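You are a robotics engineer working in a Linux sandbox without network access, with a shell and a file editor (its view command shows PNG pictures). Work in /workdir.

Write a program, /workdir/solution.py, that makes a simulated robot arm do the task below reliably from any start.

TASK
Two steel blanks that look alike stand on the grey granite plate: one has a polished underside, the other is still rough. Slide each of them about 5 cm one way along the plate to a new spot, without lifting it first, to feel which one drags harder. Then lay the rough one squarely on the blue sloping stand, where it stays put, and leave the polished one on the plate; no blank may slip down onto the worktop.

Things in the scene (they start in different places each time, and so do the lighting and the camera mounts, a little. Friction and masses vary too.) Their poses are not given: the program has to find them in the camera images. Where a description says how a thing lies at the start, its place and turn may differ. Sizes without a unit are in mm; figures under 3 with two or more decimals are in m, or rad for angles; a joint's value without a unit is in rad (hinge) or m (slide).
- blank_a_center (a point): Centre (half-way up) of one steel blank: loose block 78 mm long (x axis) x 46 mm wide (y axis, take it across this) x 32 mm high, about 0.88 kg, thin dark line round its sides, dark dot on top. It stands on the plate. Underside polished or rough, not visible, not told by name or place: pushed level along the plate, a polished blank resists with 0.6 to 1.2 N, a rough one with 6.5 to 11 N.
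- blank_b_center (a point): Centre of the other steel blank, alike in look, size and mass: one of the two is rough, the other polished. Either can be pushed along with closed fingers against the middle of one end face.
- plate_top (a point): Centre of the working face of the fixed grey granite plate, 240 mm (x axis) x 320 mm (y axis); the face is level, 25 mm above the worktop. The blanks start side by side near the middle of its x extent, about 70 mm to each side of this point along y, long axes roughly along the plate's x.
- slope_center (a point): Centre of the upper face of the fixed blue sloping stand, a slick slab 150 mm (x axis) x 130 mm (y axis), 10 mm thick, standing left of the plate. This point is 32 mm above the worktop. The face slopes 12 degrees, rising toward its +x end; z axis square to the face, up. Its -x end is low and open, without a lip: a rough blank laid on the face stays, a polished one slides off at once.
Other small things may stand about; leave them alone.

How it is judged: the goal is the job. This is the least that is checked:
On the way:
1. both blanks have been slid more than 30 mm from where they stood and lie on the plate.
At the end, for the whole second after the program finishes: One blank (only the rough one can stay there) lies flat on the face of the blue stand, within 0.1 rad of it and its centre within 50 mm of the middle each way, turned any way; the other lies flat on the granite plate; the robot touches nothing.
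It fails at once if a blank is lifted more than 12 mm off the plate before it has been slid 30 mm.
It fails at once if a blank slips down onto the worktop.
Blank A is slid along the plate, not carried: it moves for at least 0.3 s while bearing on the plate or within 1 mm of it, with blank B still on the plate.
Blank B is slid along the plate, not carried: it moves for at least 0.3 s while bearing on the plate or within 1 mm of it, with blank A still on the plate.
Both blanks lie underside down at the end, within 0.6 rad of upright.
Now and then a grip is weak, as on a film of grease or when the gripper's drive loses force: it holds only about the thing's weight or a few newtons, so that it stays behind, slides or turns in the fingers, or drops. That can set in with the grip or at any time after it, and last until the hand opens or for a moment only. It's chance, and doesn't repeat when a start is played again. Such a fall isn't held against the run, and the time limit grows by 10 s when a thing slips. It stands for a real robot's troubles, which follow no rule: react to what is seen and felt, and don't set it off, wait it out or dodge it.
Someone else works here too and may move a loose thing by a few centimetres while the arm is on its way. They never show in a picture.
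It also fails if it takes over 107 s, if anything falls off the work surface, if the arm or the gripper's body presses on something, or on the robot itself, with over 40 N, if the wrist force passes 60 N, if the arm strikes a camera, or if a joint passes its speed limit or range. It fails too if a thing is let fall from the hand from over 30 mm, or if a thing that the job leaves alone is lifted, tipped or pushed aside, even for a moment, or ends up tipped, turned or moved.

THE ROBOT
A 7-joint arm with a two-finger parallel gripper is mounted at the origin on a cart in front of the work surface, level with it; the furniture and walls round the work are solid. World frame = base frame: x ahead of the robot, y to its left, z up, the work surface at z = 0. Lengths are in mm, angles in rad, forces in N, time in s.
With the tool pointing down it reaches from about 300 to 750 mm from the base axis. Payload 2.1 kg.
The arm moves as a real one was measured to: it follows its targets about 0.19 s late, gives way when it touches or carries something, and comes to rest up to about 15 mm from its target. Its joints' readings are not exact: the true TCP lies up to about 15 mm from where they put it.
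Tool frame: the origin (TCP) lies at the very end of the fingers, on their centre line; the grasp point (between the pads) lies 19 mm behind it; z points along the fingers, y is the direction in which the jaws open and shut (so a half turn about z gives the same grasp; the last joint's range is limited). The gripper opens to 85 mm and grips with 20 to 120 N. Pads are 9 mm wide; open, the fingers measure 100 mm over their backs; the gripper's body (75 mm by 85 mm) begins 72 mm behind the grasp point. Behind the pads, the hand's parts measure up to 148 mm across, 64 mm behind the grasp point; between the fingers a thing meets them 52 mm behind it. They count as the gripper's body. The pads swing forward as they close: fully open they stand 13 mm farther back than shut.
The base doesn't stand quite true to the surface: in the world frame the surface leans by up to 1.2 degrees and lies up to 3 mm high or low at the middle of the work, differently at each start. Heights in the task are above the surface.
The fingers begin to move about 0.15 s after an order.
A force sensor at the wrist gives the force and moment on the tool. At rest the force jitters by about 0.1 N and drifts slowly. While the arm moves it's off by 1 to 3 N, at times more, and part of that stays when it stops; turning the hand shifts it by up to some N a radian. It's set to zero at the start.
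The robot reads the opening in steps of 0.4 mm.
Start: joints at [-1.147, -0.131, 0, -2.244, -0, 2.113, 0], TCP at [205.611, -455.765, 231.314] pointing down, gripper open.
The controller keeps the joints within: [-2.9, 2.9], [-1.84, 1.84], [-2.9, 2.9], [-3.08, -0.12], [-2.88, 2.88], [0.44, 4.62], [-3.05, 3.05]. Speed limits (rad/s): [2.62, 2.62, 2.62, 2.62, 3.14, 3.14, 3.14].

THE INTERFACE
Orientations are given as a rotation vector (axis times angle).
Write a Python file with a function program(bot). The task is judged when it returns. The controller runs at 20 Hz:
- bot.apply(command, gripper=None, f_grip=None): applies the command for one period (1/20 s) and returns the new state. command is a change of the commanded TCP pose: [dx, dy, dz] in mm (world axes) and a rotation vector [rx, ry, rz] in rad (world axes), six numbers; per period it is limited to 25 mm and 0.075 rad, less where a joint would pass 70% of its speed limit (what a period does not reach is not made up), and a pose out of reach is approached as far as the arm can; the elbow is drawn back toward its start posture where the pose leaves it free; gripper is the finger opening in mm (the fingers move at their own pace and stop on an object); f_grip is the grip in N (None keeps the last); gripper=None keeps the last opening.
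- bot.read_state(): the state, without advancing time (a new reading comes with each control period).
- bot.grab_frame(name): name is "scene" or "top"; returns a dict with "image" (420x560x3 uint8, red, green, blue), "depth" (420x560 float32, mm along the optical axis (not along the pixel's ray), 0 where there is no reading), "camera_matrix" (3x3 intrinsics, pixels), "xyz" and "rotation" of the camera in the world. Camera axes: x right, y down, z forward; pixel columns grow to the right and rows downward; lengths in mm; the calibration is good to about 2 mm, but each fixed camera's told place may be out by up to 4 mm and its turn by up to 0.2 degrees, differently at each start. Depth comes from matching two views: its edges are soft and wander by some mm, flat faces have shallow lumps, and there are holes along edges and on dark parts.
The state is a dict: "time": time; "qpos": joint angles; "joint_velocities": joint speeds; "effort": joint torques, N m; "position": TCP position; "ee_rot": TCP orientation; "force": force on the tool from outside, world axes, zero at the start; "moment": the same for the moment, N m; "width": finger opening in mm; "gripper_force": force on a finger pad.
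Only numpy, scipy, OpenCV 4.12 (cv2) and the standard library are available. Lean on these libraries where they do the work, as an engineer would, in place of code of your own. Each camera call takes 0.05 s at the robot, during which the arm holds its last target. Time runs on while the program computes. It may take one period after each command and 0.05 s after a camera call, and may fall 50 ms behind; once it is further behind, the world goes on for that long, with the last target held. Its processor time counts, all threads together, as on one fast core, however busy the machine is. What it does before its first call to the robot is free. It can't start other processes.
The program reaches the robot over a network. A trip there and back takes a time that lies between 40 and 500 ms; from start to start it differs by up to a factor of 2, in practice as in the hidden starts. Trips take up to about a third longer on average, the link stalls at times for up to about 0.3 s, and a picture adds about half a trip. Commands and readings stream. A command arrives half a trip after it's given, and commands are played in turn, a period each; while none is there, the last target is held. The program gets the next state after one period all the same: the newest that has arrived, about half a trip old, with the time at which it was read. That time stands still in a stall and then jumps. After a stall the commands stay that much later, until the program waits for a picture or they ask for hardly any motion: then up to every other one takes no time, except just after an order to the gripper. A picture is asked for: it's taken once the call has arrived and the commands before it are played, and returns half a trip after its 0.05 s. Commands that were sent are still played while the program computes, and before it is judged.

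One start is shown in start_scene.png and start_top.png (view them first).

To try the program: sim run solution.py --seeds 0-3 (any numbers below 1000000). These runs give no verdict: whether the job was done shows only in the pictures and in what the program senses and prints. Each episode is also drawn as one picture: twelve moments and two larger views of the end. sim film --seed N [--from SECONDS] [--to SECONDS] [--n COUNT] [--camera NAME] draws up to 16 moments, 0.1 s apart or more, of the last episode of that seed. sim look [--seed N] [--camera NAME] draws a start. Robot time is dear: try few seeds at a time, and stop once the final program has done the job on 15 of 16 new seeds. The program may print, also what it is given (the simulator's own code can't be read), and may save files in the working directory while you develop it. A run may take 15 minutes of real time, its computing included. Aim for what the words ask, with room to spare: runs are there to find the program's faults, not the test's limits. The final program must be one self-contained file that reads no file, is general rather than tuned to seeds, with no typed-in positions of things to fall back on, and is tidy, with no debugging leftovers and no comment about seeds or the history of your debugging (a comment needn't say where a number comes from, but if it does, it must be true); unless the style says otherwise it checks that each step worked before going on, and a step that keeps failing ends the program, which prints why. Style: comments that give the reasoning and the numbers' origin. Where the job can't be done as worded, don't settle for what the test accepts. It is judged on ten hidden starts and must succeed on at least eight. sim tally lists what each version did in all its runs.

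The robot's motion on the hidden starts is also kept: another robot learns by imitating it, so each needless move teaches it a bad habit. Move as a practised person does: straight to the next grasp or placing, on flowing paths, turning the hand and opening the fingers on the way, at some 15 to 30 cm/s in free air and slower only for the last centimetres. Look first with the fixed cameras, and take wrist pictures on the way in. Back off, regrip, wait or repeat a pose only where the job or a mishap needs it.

View /workdir/start_scene.png

View /workdir/start_top.png

```bash
cd /workdir; ls -la; sim --help; sim run --help; sim look --help; sim film --help; nproc; python3 -c "import matplotlib; print(1)"
```

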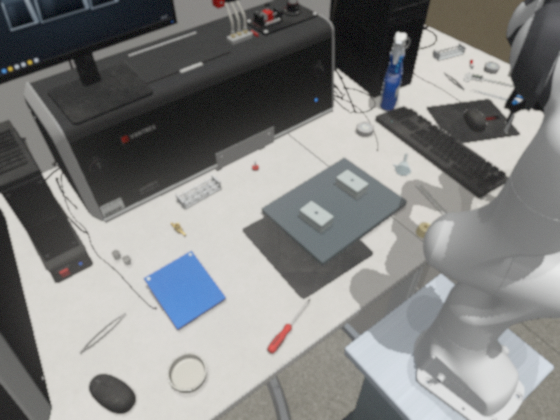

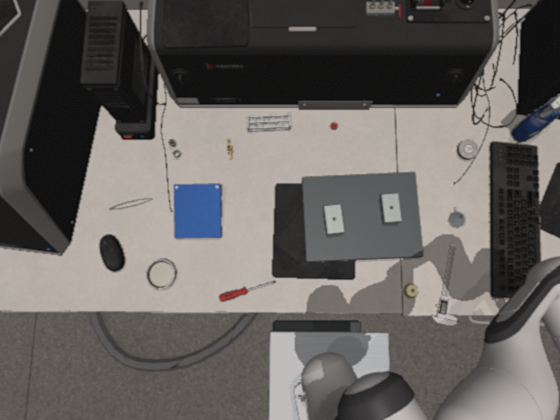

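```text
total 640
drwxr-xr-x  3 agent agent   4096 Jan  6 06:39 .
drwxr-xr-x 23 root  root    4096 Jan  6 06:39 ..
drwxr-xr-x  2 agent agent   4096 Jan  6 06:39 pics
-rw-r--r--  1 agent agent 349371 Jan  1  1970 start_scene.png
-rw-r--r--  1 agent agent 290417 Jan  1  1970 start_top.png
usage: sim [-h] {run,look,film,tally} ...

positional arguments:
  {run,look,film,tally}

options:
  -h, --help            show this help message and exit
usage: sim run [-h] [--seeds SEEDS] [--film] program

positional arguments:
  program

options:
  -h, --help     show this help message and exit
  --seeds SEEDS
  --film
usage: sim look [-h] [--seed SEED] [--camera CAMERA]

options:
  -h, --help       show this help message and exit
  --seed SEED
  --camera CAMERA
usage: sim film [-h] [--seed SEED] [--from START] [--to STOP] [--n N]
                [--camera CAMERA]

options:
  -h, --help       show this help message and exit
  --seed SEED
  --from START
  --to STOP
  --n N
  --camera CAMERA
4
Traceback (most recent call last):
  File "<string>", line 1, in <module>
    import matplotlib; print(1)
    ^^^^^^^^^^^^^^^^^
ModuleNotFoundError: No module named 'matplotlib'
```

```bash
cd /workdir; mkdir -p data; cat > grab.py <<'E'
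import numpy as np, pickle, os, time
def program(bot):
    s=bot.read_state(); print(s)
    out={'s':s}
    for k in range(2):
      for n in ('top','scene'):
        out[n+str(k)]=bot.grab_frame(n); print(n,bot.read_state()['time'],out[n+str(k)]['xyz'],out[n+str(k)]['rotation'],out[n+str(k)]['camera_matrix'].ravel())
    i=len(os.listdir('data'))
    pickle.dump(out,open('data/g%d_%d.pkl'%(i,os.getpid()),'wb'))
E
time sim run grab.py --seeds 0-5; ls data pics
```

```text
seed 0: ran (3.2 s)
  peaks (forces smoothed over 0.04 s; joint_speed as a share of its limit): {'wrist_N': 0.05, 'joint_speed': 0.0}
  printed:
    {'time': 0.0, 'qpos': array([-1.14700357e+00, -1.32009793e-01,  1.62137919e-03, -2.24290988e+00,
           -4.99855725e-08,  2.11281039e+00,  6.90569794e-06]), 'joint_velocities': array([-5.95046880e-04, -6.65489493e-05, -5.29667362e-04, -1.39929916e-05,
            2.59549549e-04,  5.49751265e-04, -1.84606708e-04]), 'effort': array([ -0.36056387, -25.65314018,  -0.52335147,  22.99889344,
             0.68359775,   2.32563823,   0.03385848]), 'position': array([ 206.53809947, -455.92055745,  232.14653807]), 'ee_rot': array([ 2.63929898e+00, -1.70178446e+00,  2.33908616e-03]), 'force': array([0., 0., 0.]), 'moment': array([-0.00160873, -0.00104058, -0.00241978]), 'gripper_force': 0.0, 'width': 85.49799999999999}
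    top 0.3167 [ 221.42105902   98.08241555 1359.93657227] [-2.10718369  2.11619688 -0.20217782] [491.42249894   0.         287.03889659   0.         491.42249894
     212.64724636   0.           0.           1.        ]
    scene 0.825 [-148.08000153  518.55728537  905.22212684] [-1.15531642  2.39600326 -0.89173134] [458.72223749   0.         277.83690967   0.         458.72223749
     214.85281741   0.           0.           1.        ]
    top 1.275 [ 221.42105902   98.08241555 1359.93657227] [-2.10718369  2.11619688 -0.20217782] [491.42249894   0.         287.03889659   0.         491.42249894
     212.64724636   0.           0.           1.        ]
    scene 1.7583 [-148.08000153  518.55728537  905.22212684] [-1.15531642  2.39600326 -0.89173134] [458.72223749   0.         277.83690967   0.         458.72223749
     214.85281741   0.           0.           1.        ]
seed 1: ran (2.88 s)
  peaks (forces smoothed over 0.04 s; joint_speed as a share of its limit): {'wrist_N': 0.08, 'joint_speed': 0.0}
  printed:
    {'time': 0.0, 'qpos': array([-1.14699936e+00, -1.32009792e-01,  1.63989496e-03, -2.24291490e+00,
            1.23747947e-06,  2.11282127e+00, -1.93283423e-06]), 'joint_velocities': array([-5.06664648e-04,  1.40456950e-05,  5.45095014e-04,  9.21019512e-05,
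            1.45502163e-04,  7.28485688e-04,  2.69495574e-04]), 'effort': array([  0.16776487, -25.70358318,   0.09399493,  23.04381814,
             0.7528813 ,   2.34114226,   0.03284285]), 'position': array([ 206.54886632, -455.91689651,  232.14518581]), 'ee_rot': array([ 2.63932154e+00, -1.70174157e+00,  2.34567848e-03]), 'force': array([0., 0., 0.]), 'moment': array([ 0.00238786, -0.00546332,  0.00161638]), 'gripper_force': 0.0, 'width': 85.49799999999999}
    top 0.2667 [ 245.65756527  103.25961387 1357.9781573 ] [-2.12183905  2.16149526 -0.17951775] [491.42249894   0.         287.03889659   0.         491.42249894
     212.64724636   0.           0.           1.        ]
    scene 0.6917 [-118.06853634  547.39955088  911.43244391] [-1.23514732  2.36716522 -0.9024677 ] [458.72223749   0.         277.83690967   0.         458.72223749
     214.85281741   0.           0.           1.        ]
    top 1.0667 [ 245.65756527  103.25961387 1357.9781573 ] [-2.12183905  2.16149526 -0.17951775] [491.42249894   0.         287.03889659   0.         491.42249894
     212.64724636   0.           0.           1.        ]
    scene 1.4667 [-118.06853634  547.39955088  911.43244391] [-1.23514732  2.36716522 -0.9024677 ] [458.72223749   0.         277.83690967   0.         458.72223749
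     214.85281741   0.           0.           1.        ]
seed 2: ran (3.55 s)
  peaks (forces smoothed over 0.04 s; joint_speed as a share of its limit): {'wrist_N': 0.06, 'joint_speed': 0.0}
  printed:
    {'time': 0.0, 'qpos': array([-1.14699328e+00, -1.32004401e-01,  1.61739695e-03, -2.24290985e+00,
           -3.35058036e-06,  2.11282572e+00,  9.84902173e-07]), 'joint_velocities': array([ 4.14777021e-04,  1.53005606e-04,  4.76466468e-04, -4.62490062e-04,
            2.25179834e-04, -1.64656458e-05,  1.77684681e-04]), 'effort': array([ -0.4843924 , -25.62208256,  -0.73024289,  23.00409189,
             0.69991521,   2.33226341,  -0.03926708]), 'position': array([ 206.5420775 , -455.92318937,  232.14520903]), 'ee_rot': array([ 2.63930471e+00, -1.70176205e+00,  2.35027509e-03]), 'force': array([0., 0., 0.]), 'moment': array([ 0.00060138,  0.00313741, -0.00170875]), 'gripper_force': 0.0, 'width': 85.49799999999999}
    top 0.3833 [ 202.86226946   76.0573916  1379.12743818] [-2.07607903  2.14091987 -0.18946607] [491.42249894   0.         287.03889659   0.         491.42249894
     212.64724636   0.           0.           1.        ]
    scene 0.9417 [-155.61997196  514.07305784  911.23188823] [-1.20732803  2.36890597 -0.89382774] [458.72223749   0.         277.83690967   0.         458.72223749
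     214.85281741   0.           0.           1.        ]
    top 1.5167 [ 202.86226946   76.0573916  1379.12743818] [-2.07607903  2.14091987 -0.18946607] [491.42249894   0.         287.03889659   0.         491.42249894
     212.64724636   0.           0.           1.        ]
    scene 2.0833 [-155.61997196  514.07305784  911.23188823] [-1.20732803  2.36890597 -0.89382774] [458.72223749   0.         277.83690967   0.         458.72223749
     214.85281741   0.           0.           1.        ]
seed 3: ran (3.53 s)
  peaks (forces smoothed over 0.04 s; joint_speed as a share of its limit): {'wrist_N': 0.05, 'joint_speed': 0.0}
  printed:
    {'time': 0.0, 'qpos': array([-1.14700651e+00, -1.32013260e-01,  1.61976664e-03, -2.24290686e+00,
            6.83891267e-06,  2.11281919e+00,  2.52684545e-06]), 'joint_velocities': array([-4.12910403e-05,  2.01227212e-04, -2.26723359e-04, -3.76559955e-04,
            2.29232591e-07, -5.71007382e-04, -3.59732034e-04]), 'effort': array([ -0.70444287, -25.96992457,  -1.01912656,  22.82555838,
             0.68589978,   2.34116885,   0.04803767]), 'position': array([ 206.53912698, -455.92476971,  232.15044512]), 'ee_rot': array([ 2.63929316e+00, -1.70178763e+00,  2.36446281e-03]), 'force': array([0., 0., 0.]), 'moment': array([-0.00158923, -0.00220931, -0.00337842]), 'gripper_force': 0.0, 'width': 85.49799999999999}
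    top 0.3833 [ 195.95496103   86.7535648  1368.50107432] [-2.09547336  2.12382079 -0.20335655] [491.42249894   0.         287.03889659   0.         491.42249894
     212.64724636   0.           0.           1.        ]
    scene 0.9583 [-161.49757513  532.70330136  899.98606056] [-1.24036109  2.33726643 -0.91382256] [458.72223749   0.         277.83690967   0.         458.72223749
     214.85281741   0.           0.           1.        ]
    top 1.5167 [ 195.95496103   86.7535648  1368.50107432] [-2.09547336  2.12382079 -0.20335655] [491.42249894   0.         287.03889659   0.         491.42249894
     212.64724636   0.           0.           1.        ]
    scene 2.0667 [-161.49757513  532.70330136  899.98606056] [-1.24036109  2.33726643 -0.91382256] [458.72223749   0.         277.83690967   0.         458.72223749
     214.85281741   0.           0.           1.        ]
seed 4: ran (3.82 s)
  peaks (forces smoothed over 0.04 s; joint_speed as a share of its limit): {'wrist_N': 0.06, 'joint_speed': 0.0}
  printed:
    {'time': 0.0, 'qpos': array([-1.14699821e+00, -1.32012358e-01,  1.63570700e-03, -2.24290725e+00,
            2.08972525e-06,  2.11281893e+00, -7.08063972e-06]), 'joint_velocities': array([-0.00020047,  0.00024091, -0.00039805,  0.00040253,  0.00023749,
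           -0.00039979, -0.00039367]), 'effort': array([  0.09726172, -25.93500004,  -0.09093244,  22.94247004,
             0.6750276 ,   2.40001901,  -0.05545392]), 'position': array([ 206.54887539, -455.91998263,  232.14978617]), 'ee_rot': array([ 2.63932030e+00, -1.70173757e+00,  2.35716240e-03]), 'force': array([0., 0., 0.]), 'moment': array([ 0.00627514, -0.00450707,  0.00673878]), 'gripper_force': 0.0, 'width': 85.49799999999999}
    top 0.425 [ 240.89043798  105.04965937 1357.41012543] [-2.04471728  2.1999677  -0.20971839] [491.42249894   0.         287.03889659   0.         491.42249894
     212.64724636   0.           0.           1.        ]
    scene 1.0583 [-125.916634    552.60481902  930.47904295] [-1.22231536  2.38841833 -0.91051255] [458.72223749   0.         277.83690967   0.         458.72223749
     214.85281741   0.           0.           1.        ]
    top 1.725 [ 240.89043798  105.04965937 1357.41012543] [-2.04471728  2.1999677  -0.20971839] [491.42249894   0.         287.03889659   0.         491.42249894
     212.64724636   0.           0.           1.        ]
    scene 2.325 [-125.916634    552.60481902  930.47904295] [-1.22231536  2.38841833 -0.91051255] [458.72223749   0.         277.83690967   0.         458.72223749
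     214.85281741   0.           0.           1.        ]
seed 5: ran (3.66 s)
  peaks (forces smoothed over 0.04 s; joint_speed as a share of its limit): {'wrist_N': 0.07, 'joint_speed': 0.0}
  printed:
    {'time': 0.0, 'qpos': array([-1.14699712e+00, -1.32006060e-01,  1.61495686e-03, -2.24291801e+00,
            2.85648433e-06,  2.11281392e+00, -8.40598998e-06]), 'joint_velocities': array([-3.14965663e-04, -5.63720004e-04,  2.82246374e-04, -2.48451150e-04,
            2.53589896e-04, -1.48865935e-03, -2.90395335e-05]), 'effort': array([ -0.37894959, -25.56798123,  -0.59858363,  22.94730313,
             0.65824412,   2.32528309,   0.06124708]), 'position': array([ 206.53762439, -455.91771974,  232.14123794]), 'ee_rot': array([ 2.63931696e+00, -1.70177009e+00,  2.33091914e-03]), 'force': array([0., 0., 0.]), 'moment': array([-0.00053032,  0.0014195 ,  0.00227548]), 'gripper_force': 0.0, 'width': 85.49799999999999}
    top 0.3833 [ 199.28687792   77.09169858 1380.18972531] [-2.06445065  2.14477264 -0.2007013 ] [491.42249894   0.         287.03889659   0.         491.42249894
     212.64724636   0.           0.           1.        ]
    scene 0.9583 [-142.112074    539.48180907  906.78784077] [-1.19268274  2.3441837  -0.91329269] [458.72223749   0.         277.83690967   0.         458.72223749
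     214.85281741   0.           0.           1.        ]
    top 1.5583 [ 199.28687792   77.09169858 1380.18972531] [-2.06445065  2.14477264 -0.2007013 ] [491.42249894   0.         287.03889659   0.         491.42249894
     212.64724636   0.           0.           1.        ]
    scene 2.1583 [-142.112074    539.48180907  906.78784077] [-1.19268274  2.3441837  -0.91329269] [458.72223749   0.         277.83690967   0.         458.72223749
     214.85281741   0.           0.           1.        ]
6 run
data:
g0_882.pkl
g1_880.pkl
g2_885.pkl
g3_883.pkl
g4_921.pkl
g5_918.pkl

pics:

real	0m17.548s
user	0m0.026s
sys	0m0.007s
```

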